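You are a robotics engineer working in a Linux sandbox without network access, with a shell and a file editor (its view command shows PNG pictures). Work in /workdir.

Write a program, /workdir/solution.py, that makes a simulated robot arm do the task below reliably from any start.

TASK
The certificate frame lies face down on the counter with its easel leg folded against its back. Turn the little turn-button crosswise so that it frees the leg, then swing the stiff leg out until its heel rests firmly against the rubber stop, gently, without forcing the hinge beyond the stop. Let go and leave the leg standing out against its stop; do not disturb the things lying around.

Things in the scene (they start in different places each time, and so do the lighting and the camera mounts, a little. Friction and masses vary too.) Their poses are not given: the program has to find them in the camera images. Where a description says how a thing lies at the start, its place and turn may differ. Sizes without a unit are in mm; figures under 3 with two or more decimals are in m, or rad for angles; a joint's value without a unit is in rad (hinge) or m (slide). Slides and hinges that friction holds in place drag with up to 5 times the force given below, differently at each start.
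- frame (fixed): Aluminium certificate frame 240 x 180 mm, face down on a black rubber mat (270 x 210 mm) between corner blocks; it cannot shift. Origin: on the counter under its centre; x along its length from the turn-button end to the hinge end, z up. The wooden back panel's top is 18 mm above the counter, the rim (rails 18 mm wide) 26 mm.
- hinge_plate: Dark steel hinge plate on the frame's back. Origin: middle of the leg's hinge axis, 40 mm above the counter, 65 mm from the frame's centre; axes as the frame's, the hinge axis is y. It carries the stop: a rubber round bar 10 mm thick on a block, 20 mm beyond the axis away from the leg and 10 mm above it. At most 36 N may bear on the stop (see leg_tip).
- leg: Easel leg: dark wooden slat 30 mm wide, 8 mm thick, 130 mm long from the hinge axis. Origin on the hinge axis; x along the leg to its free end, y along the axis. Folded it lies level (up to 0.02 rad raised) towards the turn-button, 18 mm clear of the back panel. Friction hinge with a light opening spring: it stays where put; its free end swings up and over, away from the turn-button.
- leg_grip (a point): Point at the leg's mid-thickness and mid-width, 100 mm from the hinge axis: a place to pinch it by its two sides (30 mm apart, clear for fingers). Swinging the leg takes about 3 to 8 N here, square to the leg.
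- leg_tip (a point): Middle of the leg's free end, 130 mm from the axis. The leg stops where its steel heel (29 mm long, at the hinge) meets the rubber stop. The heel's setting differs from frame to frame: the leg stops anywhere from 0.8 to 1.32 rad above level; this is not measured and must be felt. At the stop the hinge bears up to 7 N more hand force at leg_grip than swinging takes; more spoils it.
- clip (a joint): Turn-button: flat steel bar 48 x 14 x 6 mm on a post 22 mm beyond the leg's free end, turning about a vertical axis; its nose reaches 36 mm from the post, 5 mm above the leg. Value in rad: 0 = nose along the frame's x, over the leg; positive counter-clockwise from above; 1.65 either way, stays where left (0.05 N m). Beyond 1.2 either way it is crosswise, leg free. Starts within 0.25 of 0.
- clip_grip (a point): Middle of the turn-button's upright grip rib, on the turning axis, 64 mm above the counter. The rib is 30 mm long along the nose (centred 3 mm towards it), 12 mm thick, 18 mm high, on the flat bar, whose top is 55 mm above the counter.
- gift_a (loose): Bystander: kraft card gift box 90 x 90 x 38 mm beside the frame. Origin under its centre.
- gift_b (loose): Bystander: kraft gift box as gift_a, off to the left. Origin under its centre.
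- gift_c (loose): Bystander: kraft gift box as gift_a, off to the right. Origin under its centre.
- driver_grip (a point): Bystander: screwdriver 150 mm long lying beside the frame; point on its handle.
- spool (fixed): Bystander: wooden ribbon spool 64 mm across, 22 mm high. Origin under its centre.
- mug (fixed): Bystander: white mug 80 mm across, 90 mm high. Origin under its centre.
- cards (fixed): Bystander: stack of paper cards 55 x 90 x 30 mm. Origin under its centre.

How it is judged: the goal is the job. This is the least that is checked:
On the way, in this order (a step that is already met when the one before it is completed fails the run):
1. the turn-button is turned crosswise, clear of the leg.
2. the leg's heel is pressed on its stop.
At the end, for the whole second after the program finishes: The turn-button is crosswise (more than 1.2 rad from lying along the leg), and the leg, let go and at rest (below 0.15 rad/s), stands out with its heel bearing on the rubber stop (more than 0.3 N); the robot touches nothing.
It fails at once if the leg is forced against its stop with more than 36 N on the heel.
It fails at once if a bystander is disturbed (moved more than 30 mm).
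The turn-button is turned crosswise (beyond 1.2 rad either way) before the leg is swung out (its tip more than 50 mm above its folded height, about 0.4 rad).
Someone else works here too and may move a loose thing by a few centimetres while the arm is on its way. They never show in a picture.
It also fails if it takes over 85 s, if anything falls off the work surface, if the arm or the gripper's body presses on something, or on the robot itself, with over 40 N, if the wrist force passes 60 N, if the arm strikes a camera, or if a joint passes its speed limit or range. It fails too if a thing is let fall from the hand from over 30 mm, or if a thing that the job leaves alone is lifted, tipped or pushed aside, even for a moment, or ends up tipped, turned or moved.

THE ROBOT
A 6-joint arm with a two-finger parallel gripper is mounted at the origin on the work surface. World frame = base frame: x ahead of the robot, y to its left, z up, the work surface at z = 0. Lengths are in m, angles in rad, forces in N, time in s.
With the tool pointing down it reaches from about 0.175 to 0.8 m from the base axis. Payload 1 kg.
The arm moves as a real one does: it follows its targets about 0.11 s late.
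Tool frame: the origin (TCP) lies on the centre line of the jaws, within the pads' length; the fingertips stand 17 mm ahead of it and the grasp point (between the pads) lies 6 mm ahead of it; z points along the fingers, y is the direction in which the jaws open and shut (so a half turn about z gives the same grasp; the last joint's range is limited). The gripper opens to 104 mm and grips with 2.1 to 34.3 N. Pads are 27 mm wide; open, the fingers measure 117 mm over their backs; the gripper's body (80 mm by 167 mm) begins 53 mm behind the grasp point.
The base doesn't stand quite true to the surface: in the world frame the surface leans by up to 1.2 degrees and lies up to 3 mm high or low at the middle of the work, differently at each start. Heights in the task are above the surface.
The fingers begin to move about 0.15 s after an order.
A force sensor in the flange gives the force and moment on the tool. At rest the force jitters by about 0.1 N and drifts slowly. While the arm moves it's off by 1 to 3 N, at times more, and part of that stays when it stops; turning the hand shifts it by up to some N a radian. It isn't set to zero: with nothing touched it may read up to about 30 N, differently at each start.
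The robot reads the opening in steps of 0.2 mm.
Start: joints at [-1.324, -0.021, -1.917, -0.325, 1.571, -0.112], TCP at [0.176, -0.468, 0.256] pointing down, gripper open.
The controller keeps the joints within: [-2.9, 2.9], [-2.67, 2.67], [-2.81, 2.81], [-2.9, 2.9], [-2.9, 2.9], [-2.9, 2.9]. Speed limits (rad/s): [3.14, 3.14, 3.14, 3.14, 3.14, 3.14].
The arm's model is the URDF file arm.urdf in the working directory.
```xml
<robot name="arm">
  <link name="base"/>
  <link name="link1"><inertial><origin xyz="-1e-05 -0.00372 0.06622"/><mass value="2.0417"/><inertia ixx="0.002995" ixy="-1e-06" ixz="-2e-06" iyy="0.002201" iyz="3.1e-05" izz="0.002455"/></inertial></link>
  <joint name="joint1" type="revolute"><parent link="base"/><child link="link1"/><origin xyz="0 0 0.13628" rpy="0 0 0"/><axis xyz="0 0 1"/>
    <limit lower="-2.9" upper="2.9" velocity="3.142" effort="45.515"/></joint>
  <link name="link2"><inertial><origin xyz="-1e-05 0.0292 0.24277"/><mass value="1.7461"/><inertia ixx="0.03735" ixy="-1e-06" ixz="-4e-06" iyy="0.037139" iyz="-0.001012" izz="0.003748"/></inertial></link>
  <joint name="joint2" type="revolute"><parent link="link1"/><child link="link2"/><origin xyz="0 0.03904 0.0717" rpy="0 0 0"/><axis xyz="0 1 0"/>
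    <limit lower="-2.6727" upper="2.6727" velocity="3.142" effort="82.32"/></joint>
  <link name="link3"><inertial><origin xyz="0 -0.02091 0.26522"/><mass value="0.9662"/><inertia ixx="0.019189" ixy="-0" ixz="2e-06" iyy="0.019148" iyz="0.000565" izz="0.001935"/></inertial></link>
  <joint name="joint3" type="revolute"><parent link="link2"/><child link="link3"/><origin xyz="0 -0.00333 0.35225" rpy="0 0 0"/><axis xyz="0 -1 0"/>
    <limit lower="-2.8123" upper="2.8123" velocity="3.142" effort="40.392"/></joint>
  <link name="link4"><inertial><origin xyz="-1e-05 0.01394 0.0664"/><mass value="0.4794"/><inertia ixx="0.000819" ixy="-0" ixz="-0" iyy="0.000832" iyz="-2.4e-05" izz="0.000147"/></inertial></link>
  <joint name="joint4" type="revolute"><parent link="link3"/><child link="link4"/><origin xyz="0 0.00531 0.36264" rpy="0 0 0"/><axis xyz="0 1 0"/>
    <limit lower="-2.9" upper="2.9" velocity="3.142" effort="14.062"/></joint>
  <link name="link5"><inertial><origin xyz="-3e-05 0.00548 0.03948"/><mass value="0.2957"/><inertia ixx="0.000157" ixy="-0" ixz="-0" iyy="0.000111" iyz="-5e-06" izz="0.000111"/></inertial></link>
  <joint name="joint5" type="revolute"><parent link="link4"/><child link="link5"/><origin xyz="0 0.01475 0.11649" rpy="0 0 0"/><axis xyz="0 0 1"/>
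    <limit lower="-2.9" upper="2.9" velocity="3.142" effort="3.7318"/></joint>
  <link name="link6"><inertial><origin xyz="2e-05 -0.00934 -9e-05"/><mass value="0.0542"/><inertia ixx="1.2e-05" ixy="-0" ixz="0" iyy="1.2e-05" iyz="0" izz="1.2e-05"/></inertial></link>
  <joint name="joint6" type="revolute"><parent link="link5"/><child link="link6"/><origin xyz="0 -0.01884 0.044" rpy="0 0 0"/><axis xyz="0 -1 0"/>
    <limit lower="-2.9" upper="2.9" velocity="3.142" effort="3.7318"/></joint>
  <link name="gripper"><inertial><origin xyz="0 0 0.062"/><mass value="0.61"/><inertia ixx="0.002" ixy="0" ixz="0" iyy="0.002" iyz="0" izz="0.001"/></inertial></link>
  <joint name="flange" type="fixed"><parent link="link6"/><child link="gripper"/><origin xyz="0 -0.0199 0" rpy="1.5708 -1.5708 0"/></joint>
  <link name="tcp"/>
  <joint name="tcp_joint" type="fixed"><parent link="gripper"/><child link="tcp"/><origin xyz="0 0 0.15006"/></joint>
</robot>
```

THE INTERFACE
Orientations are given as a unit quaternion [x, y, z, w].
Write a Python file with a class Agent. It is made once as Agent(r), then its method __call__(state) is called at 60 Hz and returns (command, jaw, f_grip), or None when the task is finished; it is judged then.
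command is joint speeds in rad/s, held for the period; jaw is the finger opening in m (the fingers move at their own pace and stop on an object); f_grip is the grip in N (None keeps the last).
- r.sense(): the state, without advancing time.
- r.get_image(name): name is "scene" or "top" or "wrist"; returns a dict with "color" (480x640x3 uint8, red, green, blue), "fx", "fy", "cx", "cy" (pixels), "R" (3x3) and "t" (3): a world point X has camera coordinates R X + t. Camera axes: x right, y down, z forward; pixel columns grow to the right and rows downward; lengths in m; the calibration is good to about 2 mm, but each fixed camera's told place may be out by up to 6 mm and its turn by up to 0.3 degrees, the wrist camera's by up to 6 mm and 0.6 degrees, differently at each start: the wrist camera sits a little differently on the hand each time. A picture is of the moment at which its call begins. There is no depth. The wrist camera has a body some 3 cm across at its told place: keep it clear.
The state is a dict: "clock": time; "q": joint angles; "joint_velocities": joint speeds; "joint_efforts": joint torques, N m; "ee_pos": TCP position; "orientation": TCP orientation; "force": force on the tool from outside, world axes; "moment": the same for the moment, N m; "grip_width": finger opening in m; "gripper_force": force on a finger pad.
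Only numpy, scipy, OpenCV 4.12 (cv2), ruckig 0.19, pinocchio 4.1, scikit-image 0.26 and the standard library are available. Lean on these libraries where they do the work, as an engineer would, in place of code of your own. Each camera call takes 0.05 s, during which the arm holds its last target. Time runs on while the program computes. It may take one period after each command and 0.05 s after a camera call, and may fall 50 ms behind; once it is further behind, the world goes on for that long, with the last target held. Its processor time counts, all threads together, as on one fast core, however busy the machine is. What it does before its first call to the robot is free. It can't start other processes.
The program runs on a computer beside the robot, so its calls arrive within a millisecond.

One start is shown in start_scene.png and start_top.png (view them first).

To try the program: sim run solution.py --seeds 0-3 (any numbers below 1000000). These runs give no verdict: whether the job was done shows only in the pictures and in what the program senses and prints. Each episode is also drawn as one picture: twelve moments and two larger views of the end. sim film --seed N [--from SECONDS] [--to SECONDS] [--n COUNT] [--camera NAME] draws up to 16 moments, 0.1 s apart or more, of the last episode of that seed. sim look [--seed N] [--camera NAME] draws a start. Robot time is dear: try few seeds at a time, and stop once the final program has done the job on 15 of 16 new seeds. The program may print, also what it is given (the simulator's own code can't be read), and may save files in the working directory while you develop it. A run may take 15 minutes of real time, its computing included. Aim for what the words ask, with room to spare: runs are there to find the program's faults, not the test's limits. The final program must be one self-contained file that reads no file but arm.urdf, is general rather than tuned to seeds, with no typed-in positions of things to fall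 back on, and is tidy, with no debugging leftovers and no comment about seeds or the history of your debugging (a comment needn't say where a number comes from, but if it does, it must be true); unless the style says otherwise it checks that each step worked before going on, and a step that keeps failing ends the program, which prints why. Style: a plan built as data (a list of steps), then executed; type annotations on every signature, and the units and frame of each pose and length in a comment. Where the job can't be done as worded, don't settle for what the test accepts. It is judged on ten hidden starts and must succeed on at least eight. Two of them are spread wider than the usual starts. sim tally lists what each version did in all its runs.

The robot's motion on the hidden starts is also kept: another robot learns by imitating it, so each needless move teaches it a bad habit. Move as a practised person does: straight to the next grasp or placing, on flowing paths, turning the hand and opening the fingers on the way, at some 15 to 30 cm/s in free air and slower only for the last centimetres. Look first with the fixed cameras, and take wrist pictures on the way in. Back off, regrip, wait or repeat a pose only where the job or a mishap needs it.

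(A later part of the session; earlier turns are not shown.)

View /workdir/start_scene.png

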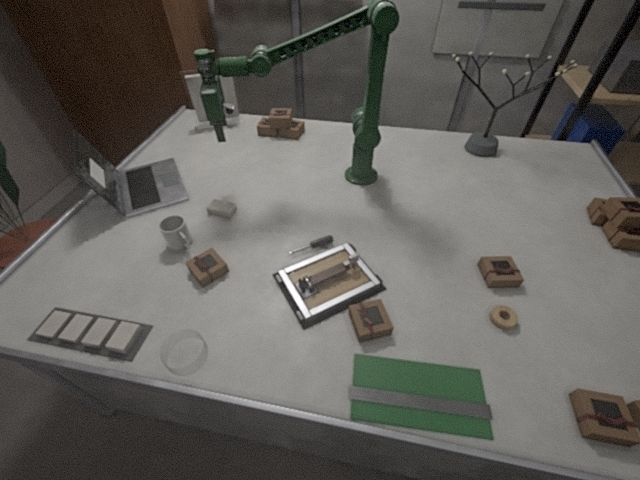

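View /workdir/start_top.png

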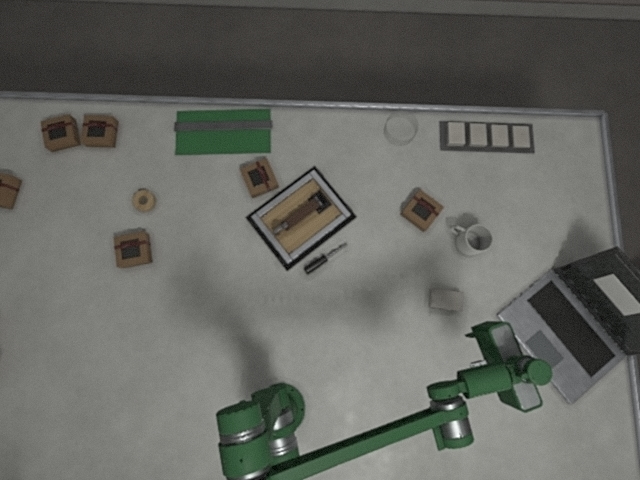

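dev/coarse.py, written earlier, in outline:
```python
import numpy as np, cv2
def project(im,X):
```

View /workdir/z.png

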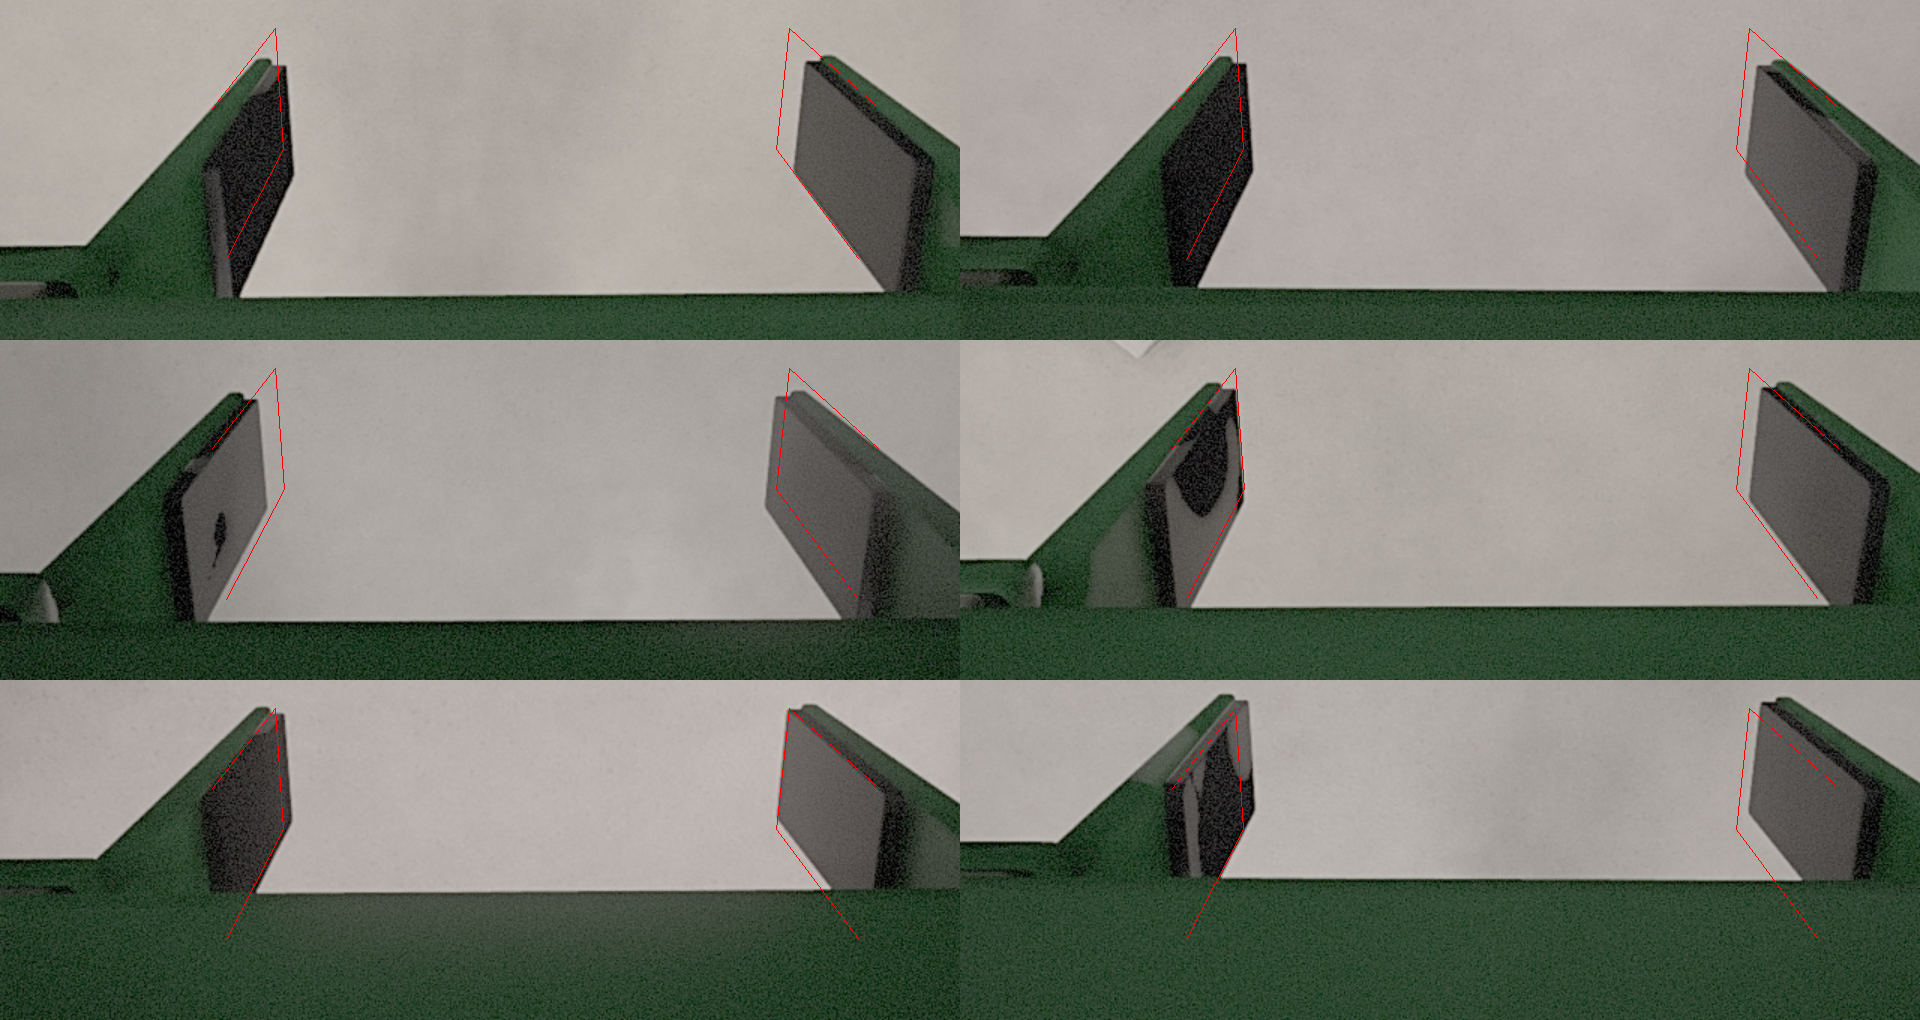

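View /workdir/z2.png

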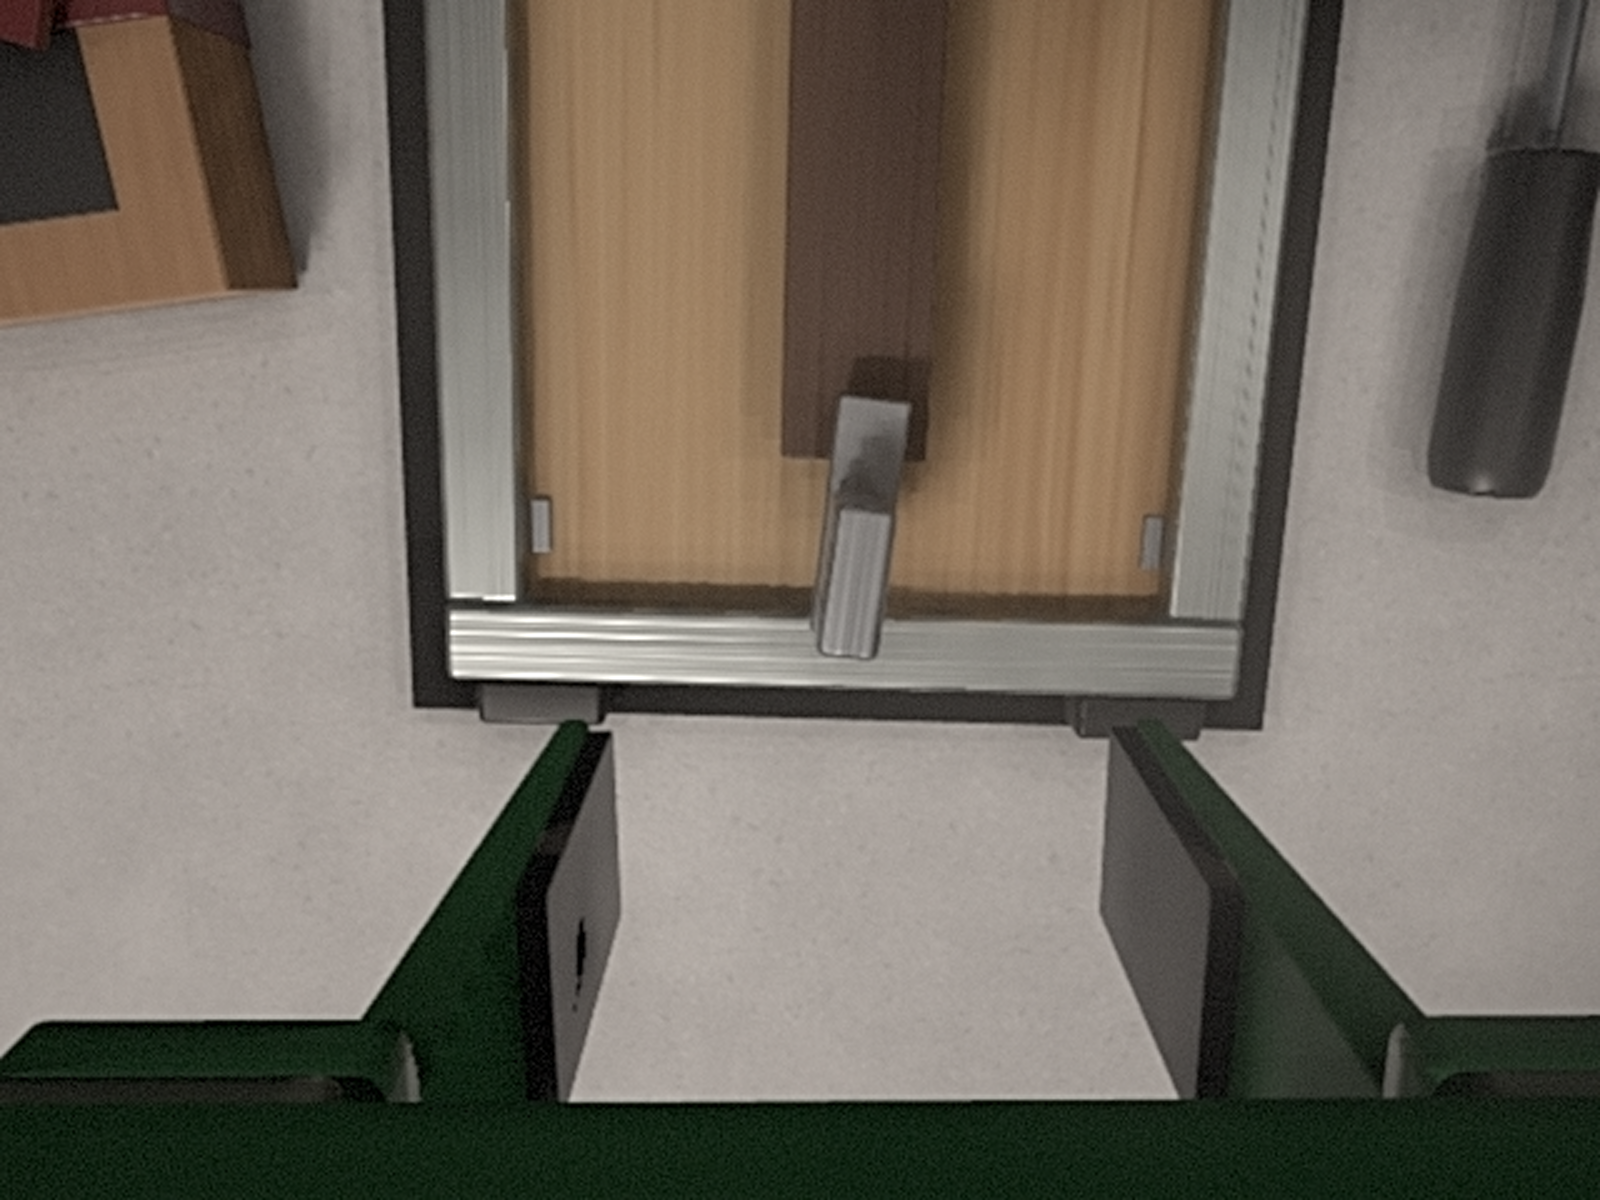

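```bash
cd /workdir; cat > dev/pad.py <<'E'
import cv2,pickle,glob,numpy as np
from scipy.spatial.transform import Rotation as Ro
from scipy.optimize import least_squares
from coarse import project
np.set_printoptions(precision=2,suppress=True,linewidth=200)
D=[]
for f in sorted(glob.glob('data/p0*')):
    d=pickle.load(open(f,'rb'));st=d['st'];im=d['wrist'];Rh=Ro.from_quat(st['orientation']).as_matrix()
    g=cv2.GaussianBlur(im['color'][...,0].astype(np.float32),(0,0),.7)
    bg=np.median(g[260:380,300:400]); out=[]
    for s in(-1,1):
        pts=[]
        for v in range(240,470):
            row=g[v,350:] if s>0 else g[v,:351][::-1]
            k=np.argmax(row<.66*bg)
            if k>20: k=k-(0.66*bg-row[k])/(row[k-1]-row[k]); pts.append((350+s*k,v))
        pts=np.array(pts); i=np.argmin(s*pts[:,0]); vc=pts[i,1]
        A=pts[(pts[:,1]<vc-6)&(pts[:,1]>vc-60)];B=pts[(pts[:,1]>vc+6)&(pts[:,1]<vc+40)]
        a=np.polyfit(A[:,1],A[:,0],1);b=np.polyfit(B[:,1],B[:,0],1)
        v=(b[1]-a[1])/(a[0]-b[0])
        on=pts[(abs(np.polyval(a,pts[:,1])-pts[:,0])<2.5)];vt=on[:,1].min()-.3
        out+=[(np.polyval(a,v),v),(np.polyval(a,vt),vt),(np.polyval(b,v+35),v+35)]
    D.append((im,Rh,st,np.array(out)));print(np.array(out).ravel())
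def res(x):
    a,sl=x[:2];r=[]
    for k,(im,Rh,st,o) in enumerate(D):
        c=x[2+8*k:10+8*k];w=st['grip_width']*500
        P=np.array([p for s,z in((-1,c[6]),(1,c[7])) for p in[(-a,s*w,17),(a,s*w,17),(-a-sl*z,s*w,17-z)]])/1000
        C=(P@Rh.T+st['ee_pos'])@im['R'].T+im['t'];C=Ro.from_rotvec(np.radians(c[3:6])).apply(C)+c[:3]/1000
        uv=C[:,:2]/C[:,2:]*im['fx']+[im['cx'],im['cy']]
        r+=[(uv-o).ravel()/.5,c[:3]/3.5,c[3:6]/.35]
    return np.concatenate(r)
s=least_squares(res,np.r_[12,0,np.tile([0,0,0,0,0,0,15,15],len(D))]);print(s.x[:2],s.x[2:].reshape(-1,8),s.fun.reshape(len(D),-1)[:,:12]*.5,sep='\n')
E
python dev/pad.py
```

```text
Traceback (most recent call last):
  File "/workdir/dev/pad.py", line 19, in <module>
    a=np.polyfit(A[:,1],A[:,0],1);b=np.polyfit(B[:,1],B[:,0],1)
                                    ~~~~~~~~~~^^^^^^^^^^^^^^^^^
TypeError: expected non-empty vector for x
```

```bash
cd /workdir; sed -i 's/bg=np.median(g\[260:380,300:400\])/bg=np.median(g[260:350,300:400])/; s/if k>20: k=/if k>100: k=/' dev/pad.py; sed -i 's/pts=np.array(pts); i=/pts=np.array(pts); pts=pts[pts[:,1]<pts[0,1]+125]; vb=240+np.argmax(g[240:,350]<.5*bg); pts=pts[pts[:,1]<vb-6]; i=/' dev/pad.py; python dev/pad.py
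```

```text
[195.89 369.54 190.54 296.7  180.03 404.54 528.46 367.36 536.31 293.7  555.18 402.36]
[195.58 366.9  190.76 294.7  178.58 401.9  522.43 368.85 530.56 296.7  547.   403.85]
[177.8  365.19 171.76 292.7  159.36 400.19 509.38 364.1  516.39 290.7  533.3  399.1 ]
Traceback (most recent call last):
  File "/workdir/dev/pad.py", line 19, in <module>
    a=np.polyfit(A[:,1],A[:,0],1);b=np.polyfit(B[:,1],B[:,0],1)
                                    ~~~~~~~~~~^^^^^^^^^^^^^^^^^
TypeError: expected non-empty vector for x
```

```bash
cd /workdir; sed -i 's/pts=pts\[pts\[:,1\]<pts\[0,1\]+125\]; //; s/range(240,470)/range(255,470)/; s/if k>100: k=/if 130<k<270: k=/; s/vb=240+np.argmax(g\[240:,350\]<.5\*bg)/vb=330+np.argmax(g[330:,350]<.5*bg)/; s/row<.66\*bg/row<.62*bg/; s/0.66\*bg/0.62*bg/' dev/pad.py; python dev/pad.py
```

```text
[195.8  369.53 190.46 296.7  179.95 404.53 528.58 367.32 536.42 293.7  555.28 402.32]
[195.48 366.87 190.66 294.7  178.49 401.87 522.58 368.83 530.69 296.7  547.16 403.83]
[177.65 365.18 171.62 292.7  159.18 400.18 509.51 364.06 516.55 290.7  533.42 399.06]
[189.07 359.92 183.68 285.7  171.33 394.92 525.43 359.2  533.32 284.7  552.24 394.2 ]
[194.7  347.04 189.22 274.7  176.62 382.04 517.46 344.93 524.51 272.7  544.49 379.93]
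[196.62 339.47 191.4  266.7  178.23 374.47 525.14 341.21 533.33 267.7  553.22 376.21]
[12.22  0.  ]
[[ 2.56  5.22 -2.03 -0.15 -0.02 -0.41 18.62 18.95]
 [ 1.46  5.76  0.79 -0.11  0.21  0.3  19.23 19.01]
 [-3.15  4.42 -1.65 -0.05 -0.02 -0.24 18.82 19.09]
 [ 0.92  1.96 -3.77 -0.15  0.03 -0.14 19.09 19.23]
 [ 0.87 -0.51  2.84 -0.07  0.   -0.33 20.93 20.95]
 [ 1.89 -2.48 -0.11  0.1   0.21  0.18 20.67 20.8 ]]
[[ 0.17  0.15 -0.12 -0.33 -0.02 -0.01  0.13 -0.12 -0.09  0.22 -0.06  0.05]
 [-0.12 -0.06  0.02  0.12  0.01  0.01 -0.09 -0.05 -0.06  0.09  0.2  -0.14]
 [ 0.09  0.29 -0.02 -0.4  -0.01 -0.   -0.1  -0.05 -0.03  0.19  0.07 -0.05]
 [ 0.09  0.07 -0.12 -0.19  0.09  0.05 -0.01 -0.05  0.04  0.03 -0.09  0.07]
 [-0.11 -0.31 -0.06  0.15  0.04  0.02  0.01 -0.1   0.05  0.27  0.06 -0.05]
 [-0.16  0.32  0.15 -0.22  0.04  0.02 -0.03 -0.16  0.02  0.02 -0.04  0.03]]
```

```bash
cd /workdir; cat > dev/head.py <<'E'
"""Free a certificate frame's easel leg and swing it out against its stop.

The top camera finds the frame, the wrist camera refines its pose on the way in, and the
stop is found by feel. Units are m, rad, N and s throughout. Coordinate frames:
  world  the robot's base;
  frame  under the certificate frame's centre, x towards the hinge, z up;
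  tool   at the TCP, z along the fingers, y along the jaws' travel;
  camera x right, y down, z forward.
"""
from __future__ import annotations

from collections import deque
from dataclasses import dataclass, replace
from typing import Any, Callable, Generator, Optional

import cv2
import numpy as np
import pinocchio as pin
from scipy.interpolate import BSpline
from scipy.ndimage import gaussian_filter1d, map_coordinates
from scipy.optimize import least_squares

cv2.setNumThreads(1)

Array = np.ndarray
DT = 1 / 60  # s, control period

# The certificate frame; points and lengths in m, frame coordinates.
HINGE = np.array([0.065, 0.0, 0.040])  # middle of the leg's hinge axis
POST = np.array([-0.087, 0.0, 0.0])  # foot of the turn-button's axis
PANEL_TOP, RIM_TOP, LEG_TOP, BAR_TOP, RIB_TOP = 0.018, 0.026, 0.045, 0.055, 0.073
RIB_WIDTH, LEG_WIDTH = 0.012, 0.030
GRIP_RADIUS = 0.100  # from the hinge axis to where the leg is pinched
STOP_RANGE = (0.80, 1.32)  # rad above level, where the stop may be
CROSSWISE = 1.2  # rad, turn of the button beyond which the leg is free

# The hand; lengths in m, tool coordinates.
GRASP_AHEAD, TIPS_AHEAD = 0.006, 0.017
PAD_HALF_WIDTH = 0.0122  # of the rubber face, as the wrist camera sees it


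class StepFailed(Exception):
    """A step did not work; the message says why."""


# ---------------------------------------------------------------- vision

BRIGHTNESS, WARMTH = 0, 1  # feature channels: log intensity, log of red over blue


@dataclass(frozen=True)
class Picture:
    features: Array  # 480 x 640 x 2
    focal: Array  # px
    centre: Array  # px
    from_world: pin.SE3  # world to camera, m

    @staticmethod
    def of(image: dict[str, Any]) -> Picture:
        rgb = cv2.GaussianBlur(image["color"].astype(np.float32), (0, 0), 0.8) + 25.0
        red, green, blue = cv2.split(rgb)
        features = cv2.merge([cv2.log(red + green + blue), cv2.log(red / blue)])
        return Picture(features, np.array([image["fx"], image["fy"]]),
                       np.array([image["cx"], image["cy"]]),
                       pin.SE3(np.array(image["R"]), np.array(image["t"])))

    def project(self, pose: pin.SE3, points: Array) -> Array:
        """Pixels of points (m, body coordinates) of a body at a world pose."""
        seen = self.from_world * pose
        local = points @ seen.rotation.T + seen.translation
        return local[..., :2] / local[..., 2:] * self.focal + self.centre

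    def sample(self, pixels: Array) -> Array:
        """Features at a two-dimensional grid of pixels."""
        return cv2.remap(self.features, pixels.astype(np.float32), None, cv2.INTER_LINEAR,
                         borderMode=cv2.BORDER_REPLICATE)


@dataclass(frozen=True)
class Edges:
    """Points on a body's edges; across each, one feature rises in a known direction."""
    points: Array  # n x 3, m, body coordinates
    along: Array  # n x 3, unit vector along the edge
    rising: Array  # n x 3, unit vector towards the higher feature value
    channel: Array  # n

    @staticmethod
    def of(lines: list[tuple], spacing: float) -> Edges:
        """Lines are (start, end, rising direction, channel); lengths in m, body coordinates."""
        rows = []
        for start, end, rising, channel in lines:
            span = np.subtract(end, start)
            length = np.linalg.norm(span)
            for point in np.linspace(start, end, max(3, round(length / spacing))):
                rows.append((point, span / length, np.array(rising, float), channel))
        return Edges(*map(np.array, zip(*rows)))

    def only(self, keep: Array) -> Edges:
        return Edges(self.points[keep], self.along[keep], self.rising[keep], self.channel[keep])

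    def in_picture(self, picture: Picture, pose: pin.SE3) -> tuple[Array, Array]:
        """Pixels and rising unit normals of the edge points for a world pose of the body."""
        pixels = picture.project(pose, self.points)
        along = picture.project(pose, self.points + 1e-3 * self.along) - pixels
        rising = picture.project(pose, self.points + 1e-3 * self.rising) - pixels
        normals = along[:, ::-1] * [1, -1] / np.linalg.norm(along, axis=1, keepdims=True)
        return pixels, normals * np.sign(np.sum(normals * rising, axis=1, keepdims=True))

    def slopes(self, picture: Picture, pixels: Array, normals: Array, reach: int) -> Array:
        """Feature slope (per px) at -reach..reach px along each normal."""
        steps = np.arange(-reach, reach + 1)[:, None]
        values = picture.sample(pixels[:, None] + steps * normals[:, None])
        return gaussian_filter1d(values[np.arange(len(pixels)), :, self.channel], 0.8, order=1)


def frame_edges() -> Edges:
    """Outlines of mat, rim and folded leg; m, frame coordinates."""
    lines = []
    for s in (-1, 1):
        lines += [
            ((-0.130, s * 0.105, 0.002), (0.130, s * 0.105, 0.002), (0, s, 0), BRIGHTNESS),
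            ((s * 0.135, -0.035, 0.002), (s * 0.135, 0.035, 0.002), (s, 0, 0), BRIGHTNESS),
            ((-0.115, s * 0.090, RIM_TOP), (0.115, s * 0.090, RIM_TOP), (0, -s, 0), BRIGHTNESS),
            ((s * 0.120, -0.085, RIM_TOP), (s * 0.120, 0.085, RIM_TOP), (-s, 0, 0), BRIGHTNESS),
            ((s * 0.102, -0.065, RIM_TOP), (s * 0.102, 0.065, RIM_TOP), (-s, 0, 0), WARMTH),
            ((-0.060, s * 0.015, LEG_TOP), (0.035, s * 0.015, LEG_TOP), (0, s, 0), BRIGHTNESS),
        ]
    return Edges.of(lines, 0.006)


def pad_edges(opening: float) -> Edges:
    """Outline of the pads against the counter; m, tool coordinates."""
    x, z = PAD_HALF_WIDTH, TIPS_AHEAD
    lines = []
    for s in (-1, 1):
        y = s * opening / 2
        lines += [((-x + 0.002, y, z), (x - 0.002, y, z), (0, -s, 0), BRIGHTNESS),
                  ((-x, y, z - 0.002), (-x, y, z - 0.016), (0, -s, 0), BRIGHTNESS)]
    return Edges.of(lines, 0.001)


def button_edges() -> Edges:
    """Outline of the turn-button's nose and rib; m, from the post's foot, x along the nose."""
    lines = []
    for s in (-1, 1):
        lines += [((0.024, s * 0.007, BAR_TOP), (0.035, s * 0.007, BAR_TOP), (0, -s, 0), BRIGHTNESS),
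                  ((0.000, s * 0.007, BAR_TOP), (0.035, s * 0.007, BAR_TOP), (0, s, 0), WARMTH)]
    return Edges.of(lines, 0.001)


def turned(yaw: float, position: Array) -> pin.SE3:
    """Pose at a position (m), turned by yaw (rad) about z."""
    return pin.SE3(pin.rpy.rpyToMatrix(0.0, 0.0, yaw), np.asarray(position, float))


def nudged(pose: pin.SE3, change: Array) -> pin.SE3:
    """Pose after a shift (m) and a rotation vector (rad), both in its own axes."""
    return pose * pin.SE3(pin.exp3(change[3:]), change[:3])


def match_frame(picture: Picture) -> tuple[pin.SE3, float]:
    """Rough world pose of the frame and its match score, from a plan view of the counter."""
    cell, half = 0.005, 36  # m, cells
    xs, ys = np.arange(0.05, 1.0, cell), np.arange(-0.65, 0.65, cell)  # m, world
    grid = np.stack(np.broadcast_arrays(xs[None], ys[:, None], PANEL_TOP), axis=-1)
    plan = cv2.split(picture.sample(picture.project(pin.SE3.Identity(), grid)))
    patches = [  # centre x, half length, half width (m, frame); features relative to the counter
        (0.0, 0.135, 0.105, (-1.2, 0.0)),  # mat
        (0.0, 0.120, 0.090, (0.0, 0.0)),  # rim
        (0.0, 0.102, 0.072, (-0.3, 0.6)),  # panel
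        (0.0, 0.065, 0.015, (-0.8, 0.4)),  # leg
        (0.075, 0.022, 0.030, (-1.1, 0.0)),  # hinge plate
    ]
    u, v = np.meshgrid(*[np.arange(-half, half + 1) * cell] * 2)
    matches = []
    for yaw in np.radians(np.arange(-180, 180, 6)):
        x, y = u * np.cos(yaw) + v * np.sin(yaw), v * np.cos(yaw) - u * np.sin(yaw)
        template = np.zeros((*u.shape, 2), np.float32)
        for centre, length, width, look in patches:
            template[(abs(x - centre) < length) & (abs(y) < width)] = look
        scores = sum(cv2.matchTemplate(seen, wanted, cv2.TM_CCOEFF_NORMED)
                     for seen, wanted in zip(plan, cv2.split(template))) / 2
        _, score, _, (i, j) = cv2.minMaxLoc(scores)
        matches.append((score, yaw, xs[i + half], ys[j + half]))
    score, yaw, x, y = max(matches)
    return turned(yaw, [x, y, 0.0]), score


def fit_edges(picture: Picture, edges: Edges, pose: pin.SE3, doubt: Array,
              slack: int) -> tuple[pin.SE3, float]:
    """Refine a body's world pose; also returns the share of edge points that agree with it.

    doubt is the standard deviation of the given pose (m and rad, its own axes), and slack
    is how far (px) the body may be from where that pose puts it in the picture.
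    """
    pixels, normals = edges.in_picture(picture, pose)
    reach = round(1.5 * slack)
    slopes = np.sqrt(edges.slopes(picture, pixels, normals, reach).clip(0))
    slopes = gaussian_filter1d(slopes, max(0.5, slack / 15))
    shifts = np.mgrid[-slack:slack + 1:25j, -slack:slack + 1:25j].reshape(2, -1).T
    columns = (shifts @ normals.T + reach).round().astype(int).clip(0, 2 * reach)
    shift = shifts[slopes[np.arange(len(pixels)), columns].sum(axis=1).argmax()]
    pixels = pixels + shift

    change = np.zeros(6)  # in units of doubt
    for reach in (max(4, slack // 3), 4, 3):
        slopes = edges.slopes(picture, pixels, normals, reach)
        rows, peak = np.arange(len(pixels)), slopes[:, 1:-1].argmax(axis=1) + 1
        before, top, after = (slopes[rows, peak + k] for k in (-1, 0, 1))
        sharp = (top > 0.015) & (top >= before) & (top > after)
        offset = peak - reach + 0.5 * (before - after) / np.minimum(before - 2 * top + after, -1e-9)
        found = (pixels + offset[:, None] * normals)[sharp]
        points, across = edges.points[sharp], normals[sharp]

        def residuals(x: Array) -> Array:
            miss = np.sum((picture.project(nudged(pose, x * doubt), points) - found) * across, axis=1)
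            return np.concatenate([np.arcsinh(miss) / (1 + miss ** 2) ** 0.1, x])

        change = least_squares(residuals, change, method="lm", xtol=1e-3, ftol=1e-3).x
        pixels, normals = edges.in_picture(picture, nudged(pose, change * doubt))
    agreeing = np.sum(abs(residuals(change)[:-6]) < 1.0)
    return nudged(pose, change * doubt), agreeing / len(pixels)


def fit_mount(picture: Picture, hand: pin.SE3, opening: float) -> tuple[pin.SE3, float]:
    """Map from the told to the true wrist camera coordinates, found from the finger pads."""
    pads, seen = pad_edges(opening), picture.from_world * hand
    pads = Edges(pads.points @ seen.rotation.T + seen.translation, pads.along @ seen.rotation.T,
                 pads.rising @ seen.rotation.T, pads.channel)
    doubt = np.array([0.004] * 3 + [0.005] * 3)  # m, rad, camera axes
    same = pin.SE3.Identity()
    return fit_edges(replace(picture, from_world=same), pads, same, doubt, slack=30)


def unhidden(edges: Edges, picture: Picture, pose: pin.SE3, hand: pin.SE3, opening: float) -> Edges:
    """The edge points of a body that lie in a wrist picture, clear of the hand (world poses)."""
    u, v = picture.project(pose, edges.points).T
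    keep = (u > 10) & (u < 630) & (v > 10) & (v < 360)
    for s in (-1, 1):
        finger = np.array([(x, s * (opening / 2 + y), z) for x in (-0.017, 0.017)
                           for y in (-0.004, 0.012) for z in (-0.04, TIPS_AHEAD + 0.003)])
        outline = cv2.convexHull(picture.project(hand, finger).astype(np.float32))
        keep &= [cv2.pointPolygonTest(outline, pixel, False) < 0 for pixel in zip(u, v)]
    return edges.only(keep)


def button_angle(picture: Picture, frame: pin.SE3) -> float:
    """Turn (rad) of the button where it lies over the leg, for a world pose of the frame."""
    edges = button_edges()
    angles = np.linspace(-0.35, 0.35, 29)
    scores = []
    for angle in angles:
        pixels, normals = edges.in_picture(picture, frame * turned(angle, POST))
        scores.append(edges.slopes(picture, pixels, normals, 3)[:, 2:-2].sum())
    return float(angles[np.argmax(gaussian_filter1d(np.array(scores), 1.0))])
E
cat > dev/vt.py <<'E'
import sys,glob,pickle,time
from head import *
np.set_printoptions(precision=2,suppress=True,linewidth=200)
def H(st): return pin.SE3(pin.Quaternion(st['orientation']).matrix(),st['ee_pos'])
def sh(p): return np.r_[p.translation*1000,np.degrees(pin.rpy.matrixToRpy(p.rotation))]
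E=frame_edges();out=[]
for f in sorted(glob.glob('data/p0*')):
    d=pickle.load(open(f,'rb'))
    for n in('top','scene'):
        P=Picture.of(d[n]);p,s=match_frame(P);p2,a=fit_edges(P,E,p,np.array([.01,.01,.002,.005,.005,.05]),5);print(n,sh(p),round(s,2),sh(p2),round(a,2))
    m,a=fit_mount(Picture.of(d['wrist']),H(d['st']),d['st']['grip_width']);print('mount',sh(m),a)
for f in sorted(glob.glob('data/p1*')):
    d=pickle.load(open(f,'rb'));P=Picture.of(d['top']);p,s=match_frame(P);p,a=fit_edges(P,E,p,np.array([.01,.01,.002,.005,.005,.05]),5);print('top',sh(p))
    st,im=d['ims'][0];m,a=fit_mount(Picture.of(im),H(st),st['grip_width']);row=[]
    for st,im in d['ims'][2:]:
        t=time.process_time()
        P=Picture.of(im);P=replace(P,from_world=m*P.from_world);e=unhidden(E,P,p,H(st),st['grip_width'])
        p2,a=fit_edges(P,e,p,np.array([.008,.008,.005,.008,.008,.02]),30);t1=time.process_time();b=button_angle(P,p2)
        print(sh(p2),round(a,2),len(e.points),round(b,3),round(t1-t,3),round(time.process_time()-t1,3))
        I=cv2.resize(im['color'][...,::-1],None,fx=1.5,fy=1.5)
        for u in np.r_[P.project(p2,e.points),P.project(p2*turned(b,POST),button_edges().points[::3])]: cv2.circle(I,tuple(((u+.5)*1.5-.5).round().astype(int)),1,(0,0,255),-1)
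        row.append(I[:600])
    out.append(cv2.hconcat([row[1],row[3]]))
cv2.imwrite('z.png',cv2.vconcat(out))
E
python dev/vt.py
```

View /workdir/z.png

```text
top [515. 205.   0.   0.  -0.  36.] 0.71 [516.62 207.49   2.33   0.32  -0.21  37.82] 0.95
scene [505. 210.   0.   0.  -0.  36.] 0.52 [508.51 208.49   0.21   0.23  -0.09  38.36] 0.75
mount [ 2.72  5.28 -2.29 -0.09 -0.09 -0.32] 1.0
top [565.  -5.   0.   0.   0. -24.] 0.76 [564.24  -5.23   0.83   0.44  -0.07 -26.3 ] 0.95
scene [560.  -5.   0.   0.   0. -24.] 0.69 [557.47  -3.63  -0.94  -0.31   0.14 -25.35] 0.8
mount [ 1.54  5.78  0.39 -0.08  0.15  0.31] 1.0
top [555.  70.   0.   0.  -0.   0.] 0.79 [557.65  71.25  -3.06   0.12   0.02  -1.91] 0.96
scene [575.  65.   0.   0.  -0.   0.] 0.65 [568.99  66.17  -3.84   0.12  -0.05  -1.85] 0.9
mount [-2.96  4.33 -1.61 -0.07 -0.08 -0.18] 1.0
top [515. -75.   0.   0.   0. -12.] 0.8 [516.   -76.25   1.53   0.27  -0.22 -12.11] 0.95
scene [520. -70.   0.   0.   0. -12.] 0.69 [516.95 -72.48  -3.74  -0.16  -0.24 -11.84] 0.84
mount [-1.63 -4.01  2.65  0.09  0.11  0.25] 0.4411764705882353
top [560. 120.   0.   0.  -0.   6.] 0.79 [558.16 118.66  -2.64   0.12  -0.02   5.01] 1.0
scene [550. 120.   0.   0.  -0.   6.] 0.64 [555.44 119.16   2.08   0.35   0.33   5.15] 0.92
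mount [ 0.91 -0.44  2.68 -0.02 -0.03 -0.28] 1.0
top [565. 150.   0.   0.   0.  -6.] 0.74 [562.66 151.09  -0.64   0.57  -0.01  -4.53] 0.95
scene [565. 150.   0.   0.   0.  -6.] 0.67 [562.35 149.85   0.55   0.59  -0.15  -4.  ] 0.87
mount [ 2.35 -2.82 -0.16  0.01  0.08  0.29] 1.0
top [516.62 207.49   2.33   0.32  -0.21  37.82]
[512.8  207.61   3.28   1.56  -0.18  38.14] 0.92 194 -0.05 0.017 0.007
[513.33 207.45   3.65   1.11  -0.16  38.12] 0.99 224 -0.075 0.055 0.01
[513.67 207.25   3.48   0.96   0.01  38.08] 0.95 175 -0.075 0.048 0.01
[514.04 206.9    3.23   0.66   0.31  38.  ] 0.66 154 -0.075 0.048 0.011
top [557.65  71.25  -3.06   0.12   0.02  -1.91]
[560.63  65.8   -4.19   0.31   0.96  -1.77] 0.92 219 -0.1 0.029 0.01
[561.09  65.45  -4.09  -0.09   0.91  -1.71] 0.95 230 -0.1 0.032 0.012
[561.52  65.62  -3.49  -0.17   0.97  -1.8 ] 0.85 177 -0.1 0.039 0.01
[562.33  65.66  -2.93  -0.21   1.12  -1.77] 0.66 154 -0.1 0.038 0.011
top [564.24  -5.23   0.83   0.44  -0.07 -26.3 ]
[560.43  -5.6   -2.14   1.63   0.68 -25.78] 0.95 254 0.075 0.031 0.012
[560.86  -7.02  -1.53   0.91   0.34 -25.89] 0.98 229 0.075 0.028 0.011
[560.99  -6.8   -1.65   0.78   0.46 -25.91] 0.97 178 0.075 0.03 0.014
[573.82 -12.73  -0.67   0.69   0.14 -25.8 ] 0.59 155 0.15 0.036 0.011
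```

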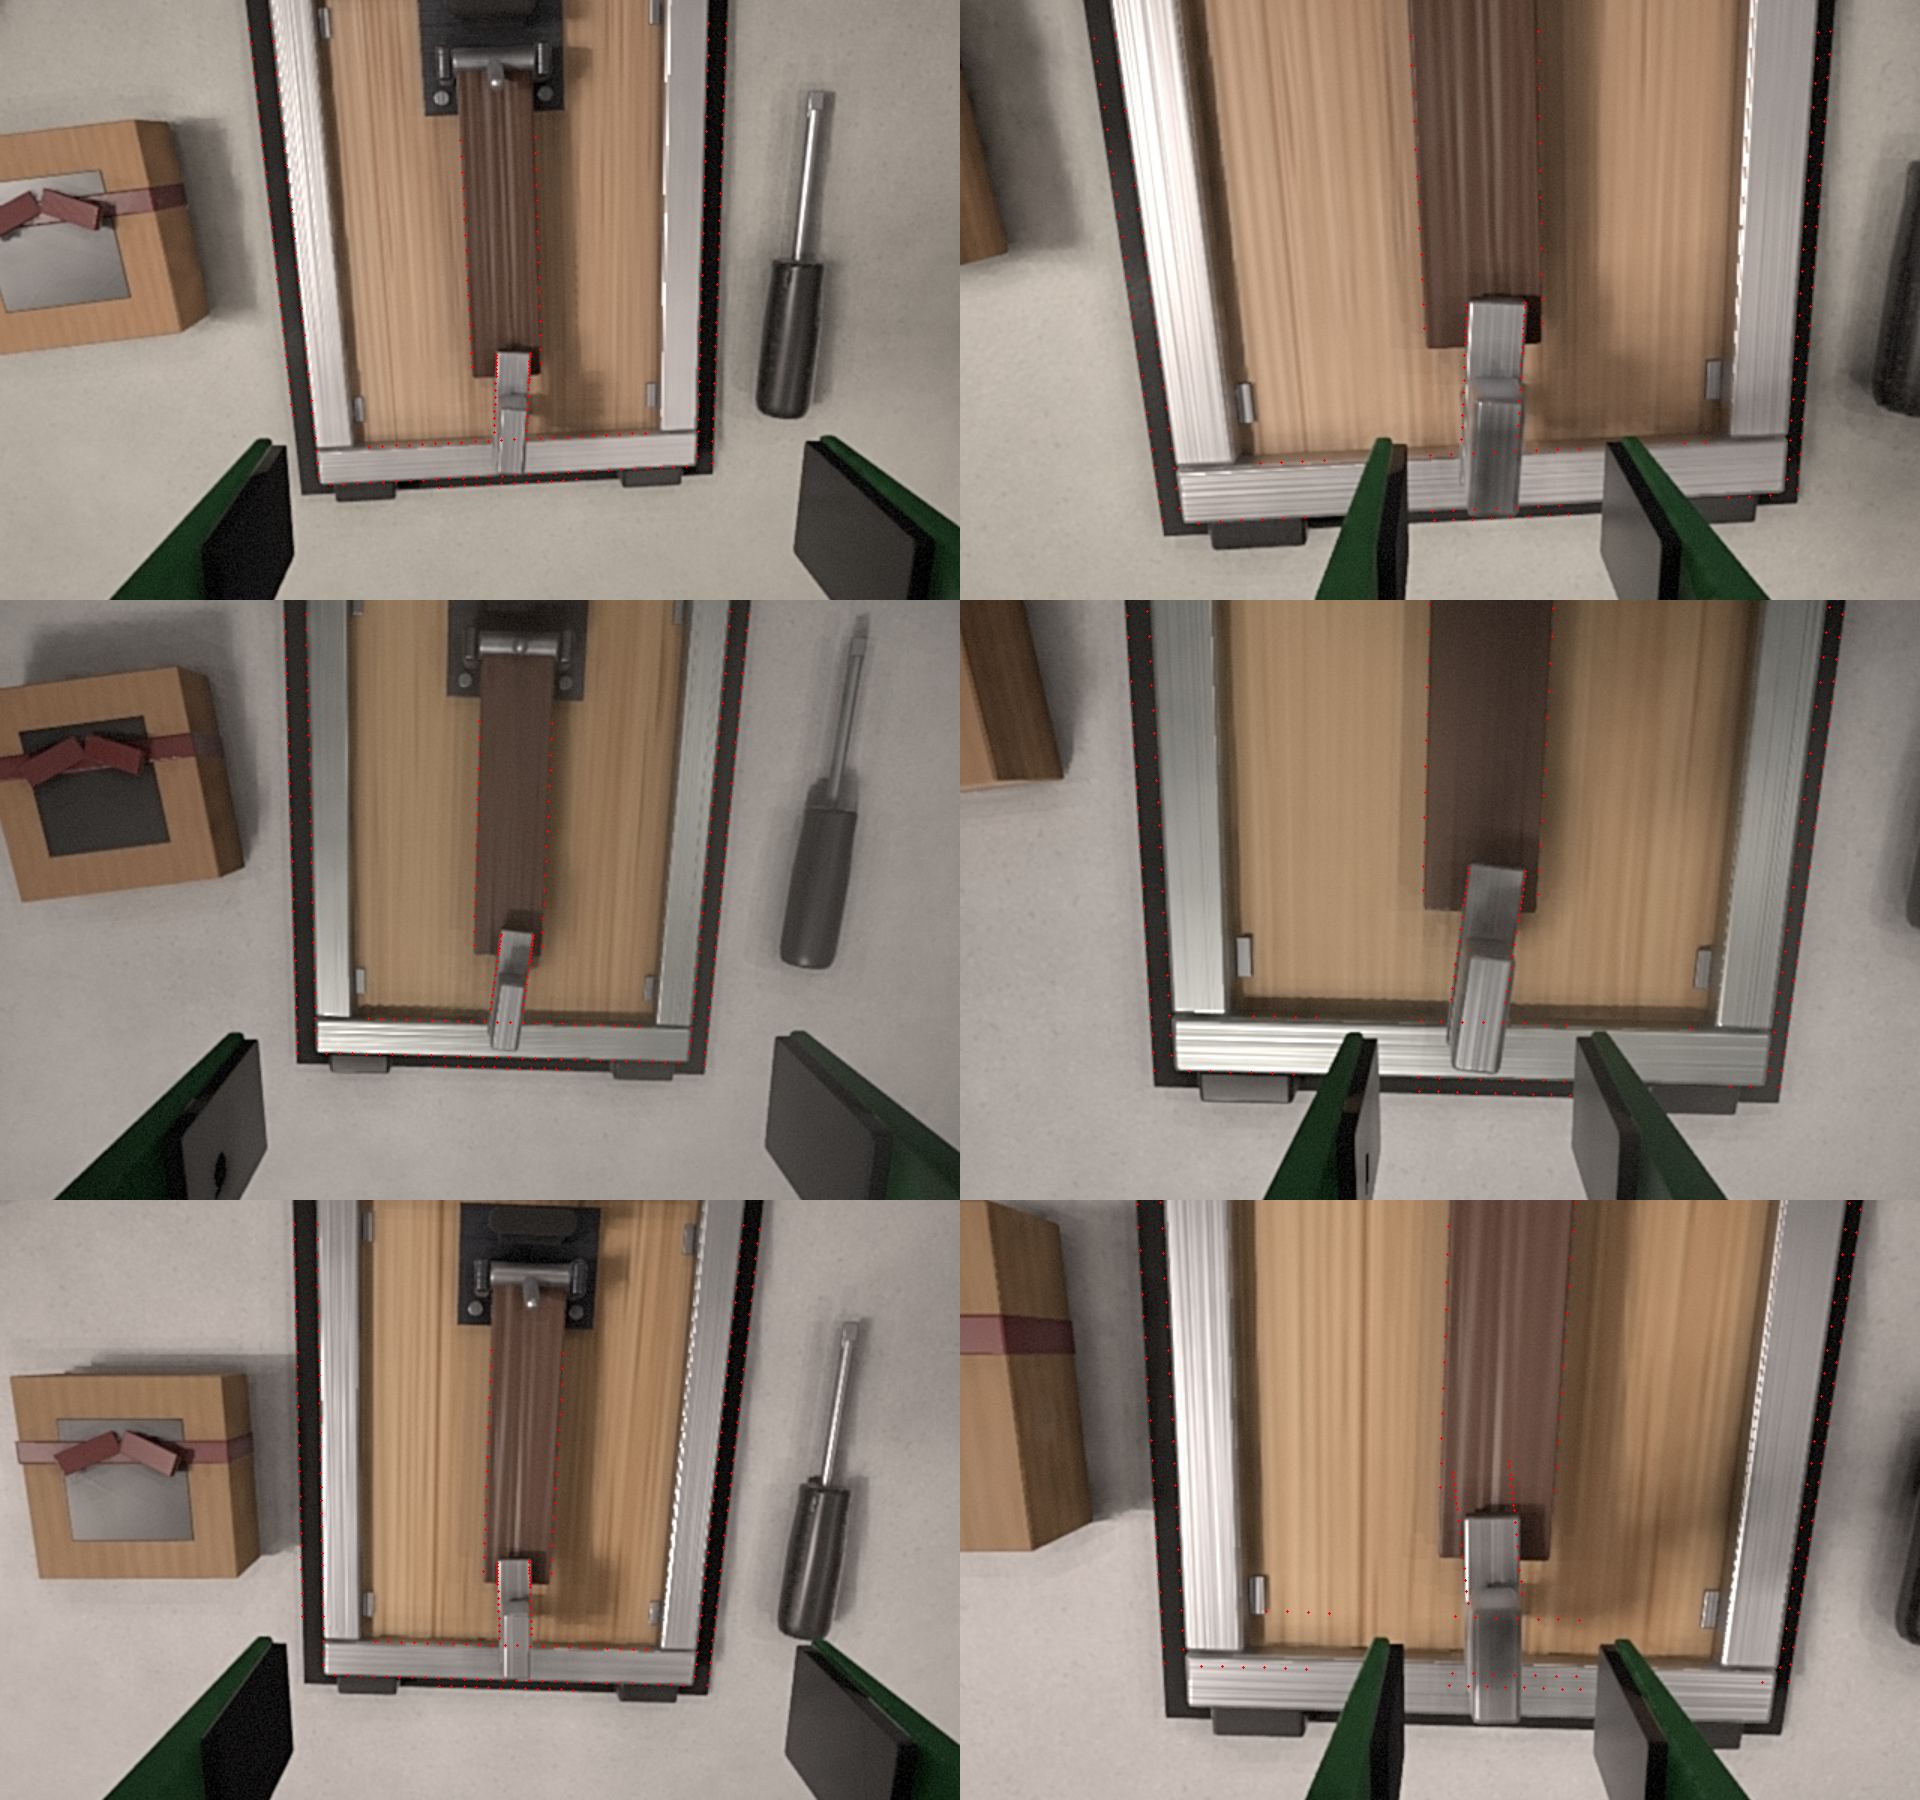

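```bash
cd /workdir; python - <<'E'
s=open('dev/head.py').read()
a=s.index('def fit_edges');b=s.index('    change = np.zeros(6)')
s=s[:a]+'''def best_shift(picture: Picture, edges: Edges, pose: pin.SE3, slack: Array) -> Array:
    """Shift of a body (m, its own axes, within +-slack) that lays its edges on the picture's."""
    pixels, normals = edges.in_picture(picture, pose)
    gains = np.array([np.sum((picture.project(pose, edges.points + step) - pixels) * normals, axis=1)
                      for step in np.diag(slack)])  # px across each edge for a full shift
    reach = int(abs(gains).sum(axis=0).max()) + 2
    slopes = gaussian_filter1d(edges.slopes(picture, pixels, normals, reach).clip(0, 0.2),
                               max(0.5, reach / 30))
    shifts = np.mgrid[-1:1:21j, -1:1:21j, -1:1:5j].reshape(3, -1).T
    cells = (shifts @ gains + reach + 0.5).astype(int) + np.arange(len(pixels)) * slopes.shape[1]
    return shifts[slopes.take(cells).sum(axis=1).argmax()] * slack


def fit_edges(picture: Picture, edges: Edges, pose: pin.SE3, doubt: Array) -> tuple[pin.SE3, float]:
    """Refine a body's world pose; also returns the share of edge points that agree with it.

    doubt is the standard deviation of the given pose (m and rad, the body's own axes).
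    """
    change = np.zeros(6)  # in units of doubt
    change[:3] = best_shift(picture, edges, pose, 2 * doubt[:3]) / doubt[:3]
    pixels, normals = edges.in_picture(picture, nudged(pose, change * doubt))
'''+s[b+len('    change = np.zeros(6)  # in units of doubt\n'):]
s=s.replace("for reach in (max(4, slack // 3), 4, 3):","for reach in (6, 4, 3):").replace(", doubt, slack=30)",", doubt)")
s=s.replace("""(0, s, 0), BRIGHTNESS),
        ]""","""(0, s, 0), BRIGHTNESS),
            ((-0.065, s * 0.009, LEG_TOP), (-0.065, s * 0.014, LEG_TOP), (-1, 0, 0), BRIGHTNESS),
        ]""").replace("from scipy.ndimage import gaussian_filter1d, map_coordinates","from scipy.ndimage import gaussian_filter1d")
open('dev/head.py','w').write(s)
v=open('dev/vt.py').read().replace(".05]),5)",".05]))").replace(".02]),30)",".02]))").replace(".008,.008,.005,.008,.008",".008,.008,.004,.006,.006")
open('dev/vt.py','w').write(v)
E
python dev/vt.py
cat > dev/lag.py <<'E'
import pickle,glob,numpy as np
for f in sorted(glob.glob('data/p1*')):
    L=pickle.load(open(f,'rb'))['log'];t=np.array([s['clock'] for s,_ in L]);q=np.array([s['q'] for s,_ in L]);c=np.array([x for _,x in L])
    tt=np.arange(t[0],t[-1],1/60);C=c[np.searchsorted(t,tt+1e-4)-1];idx=np.round((t-t[0])*60).astype(int).clip(0,len(tt)-1)
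    for j in(0,2,3):
        R=[]
        for d in range(0,8):
            for a in np.arange(.1,1.01,.05):
                y=C[0,j];Y=[]
                for k in range(len(tt)): y+=a*(C[max(0,k-d),j]-y);Y.append(y)
                R.append((np.std((np.array(Y)[idx]-q[:,j])[30:]),d,a))
        print(j,np.round(sorted(R)[:3],4).tolist())
E
python dev/lag.py
```

```text
top [515. 205.   0.   0.  -0.  36.] 0.71 [516.56 207.44   2.36   0.32  -0.25  37.81] 0.94
scene [505. 210.   0.   0.  -0.  36.] 0.52 [508.5  208.51   0.15   0.22  -0.09  38.35] 0.75
mount [ 2.71  5.29 -2.29 -0.09 -0.09 -0.33] 1.0
top [565.  -5.   0.   0.   0. -24.] 0.76 [564.25  -5.24   0.82   0.44  -0.07 -26.3 ] 0.95
scene [560.  -5.   0.   0.   0. -24.] 0.69 [557.49  -3.61  -0.95  -0.3    0.13 -25.33] 0.79
mount [ 1.54  5.78  0.39 -0.08  0.15  0.31] 1.0
top [555.  70.   0.   0.  -0.   0.] 0.79 [557.69  71.25  -3.09   0.13   0.04  -1.91] 0.96
scene [575.  65.   0.   0.  -0.   0.] 0.65 [568.99  66.17  -3.93   0.12  -0.06  -1.85] 0.9
mount [-2.96  4.33 -1.61 -0.07 -0.08 -0.18] 1.0
top [515. -75.   0.   0.   0. -12.] 0.8 [515.95 -76.24   1.58   0.27  -0.24 -12.1 ] 0.94
scene [520. -70.   0.   0.   0. -12.] 0.69 [516.95 -72.51  -3.9   -0.16  -0.27 -11.82] 0.83
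mount [ 1.05  2.26 -3.98 -0.03 -0.03 -0.16] 1.0
top [560. 120.   0.   0.  -0.   6.] 0.79 [558.22 118.68  -2.69   0.12   0.     5.01] 1.0
scene [550. 120.   0.   0.  -0.   6.] 0.64 [555.43 119.17   2.02   0.35   0.32   5.15] 0.91
mount [ 0.91 -0.44  2.68 -0.02 -0.03 -0.28] 1.0
top [565. 150.   0.   0.   0.  -6.] 0.74 [562.67 151.1   -0.67   0.57  -0.01  -4.53] 0.95
scene [565. 150.   0.   0.   0.  -6.] 0.67 [562.3  149.91   0.34   0.6   -0.16  -4.01] 0.87
mount [ 2.35 -2.81 -0.16  0.01  0.08  0.29] 1.0
top [516.56 207.44   2.36   0.32  -0.25  37.81]
[512.91 207.67   3.41   1.44  -0.09  38.14] 0.92 200 -0.05 0.096 0.049
[513.37 207.48   3.65   1.07  -0.13  38.12] 0.98 230 -0.075 0.099 0.047
[513.69 207.25   3.47   0.93   0.    38.07] 0.95 181 -0.075 0.094 0.044
[514.   206.86   3.23   0.61   0.11  38.07] 0.65 160 -0.075 0.208 0.032
top [557.69  71.25  -3.09   0.13   0.04  -1.91]
[560.72  65.79  -4.15   0.28   0.96  -1.77] 0.92 225 -0.1 0.112 0.063
[561.17  65.44  -4.01  -0.07   0.88  -1.72] 0.94 236 -0.1 0.097 0.047
[561.66  65.63  -3.36  -0.14   0.97  -1.77] 0.84 183 -0.1 0.272 0.051
[561.98  65.87  -4.08   0.13   1.05  -1.82] 0.61 160 -0.1 0.143 0.041
top [564.25  -5.24   0.82   0.44  -0.07 -26.3 ]
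[560.42  -5.65  -1.91   1.47   0.48 -25.78] 0.93 260 0.075 0.19 0.062
[560.82  -6.99  -1.53   0.88   0.26 -25.89] 0.98 235 0.075 0.109 0.034
[560.99  -6.79  -1.56   0.76   0.35 -25.92] 0.97 185 0.075 0.091 0.029
[560.91  -6.84  -1.61   0.46   0.47 -26.04] 0.73 161 0.05 0.119 0.046
0 [[0.0015, 5.0, 0.35], [0.0019, 4.0, 0.25], [0.0019, 6.0, 0.55]]
2 [[0.0007, 4.0, 0.25], [0.0007, 5.0, 0.35], [0.0008, 6.0, 0.5]]
3 [[0.0008, 3.0, 0.2], [0.001, 4.0, 0.25], [0.001, 4.0, 0.3]]
0 [[0.0015, 5.0, 0.35], [0.0017, 6.0, 0.6], [0.0018, 6.0, 0.55]]
2 [[0.0006, 4.0, 0.25], [0.0007, 5.0, 0.35], [0.0007, 6.0, 0.5]]
3 [[0.0008, 3.0, 0.2], [0.0009, 4.0, 0.25], [0.001, 4.0, 0.3]]
0 [[0.0013, 5.0, 0.35], [0.0015, 6.0, 0.6], [0.0016, 6.0, 0.55]]
2 [[0.0006, 4.0, 0.25], [0.0006, 5.0, 0.35], [0.0007, 6.0, 0.5]]
3 [[0.0007, 3.0, 0.2], [0.0009, 4.0, 0.25], [0.001, 5.0, 0.35]]
```

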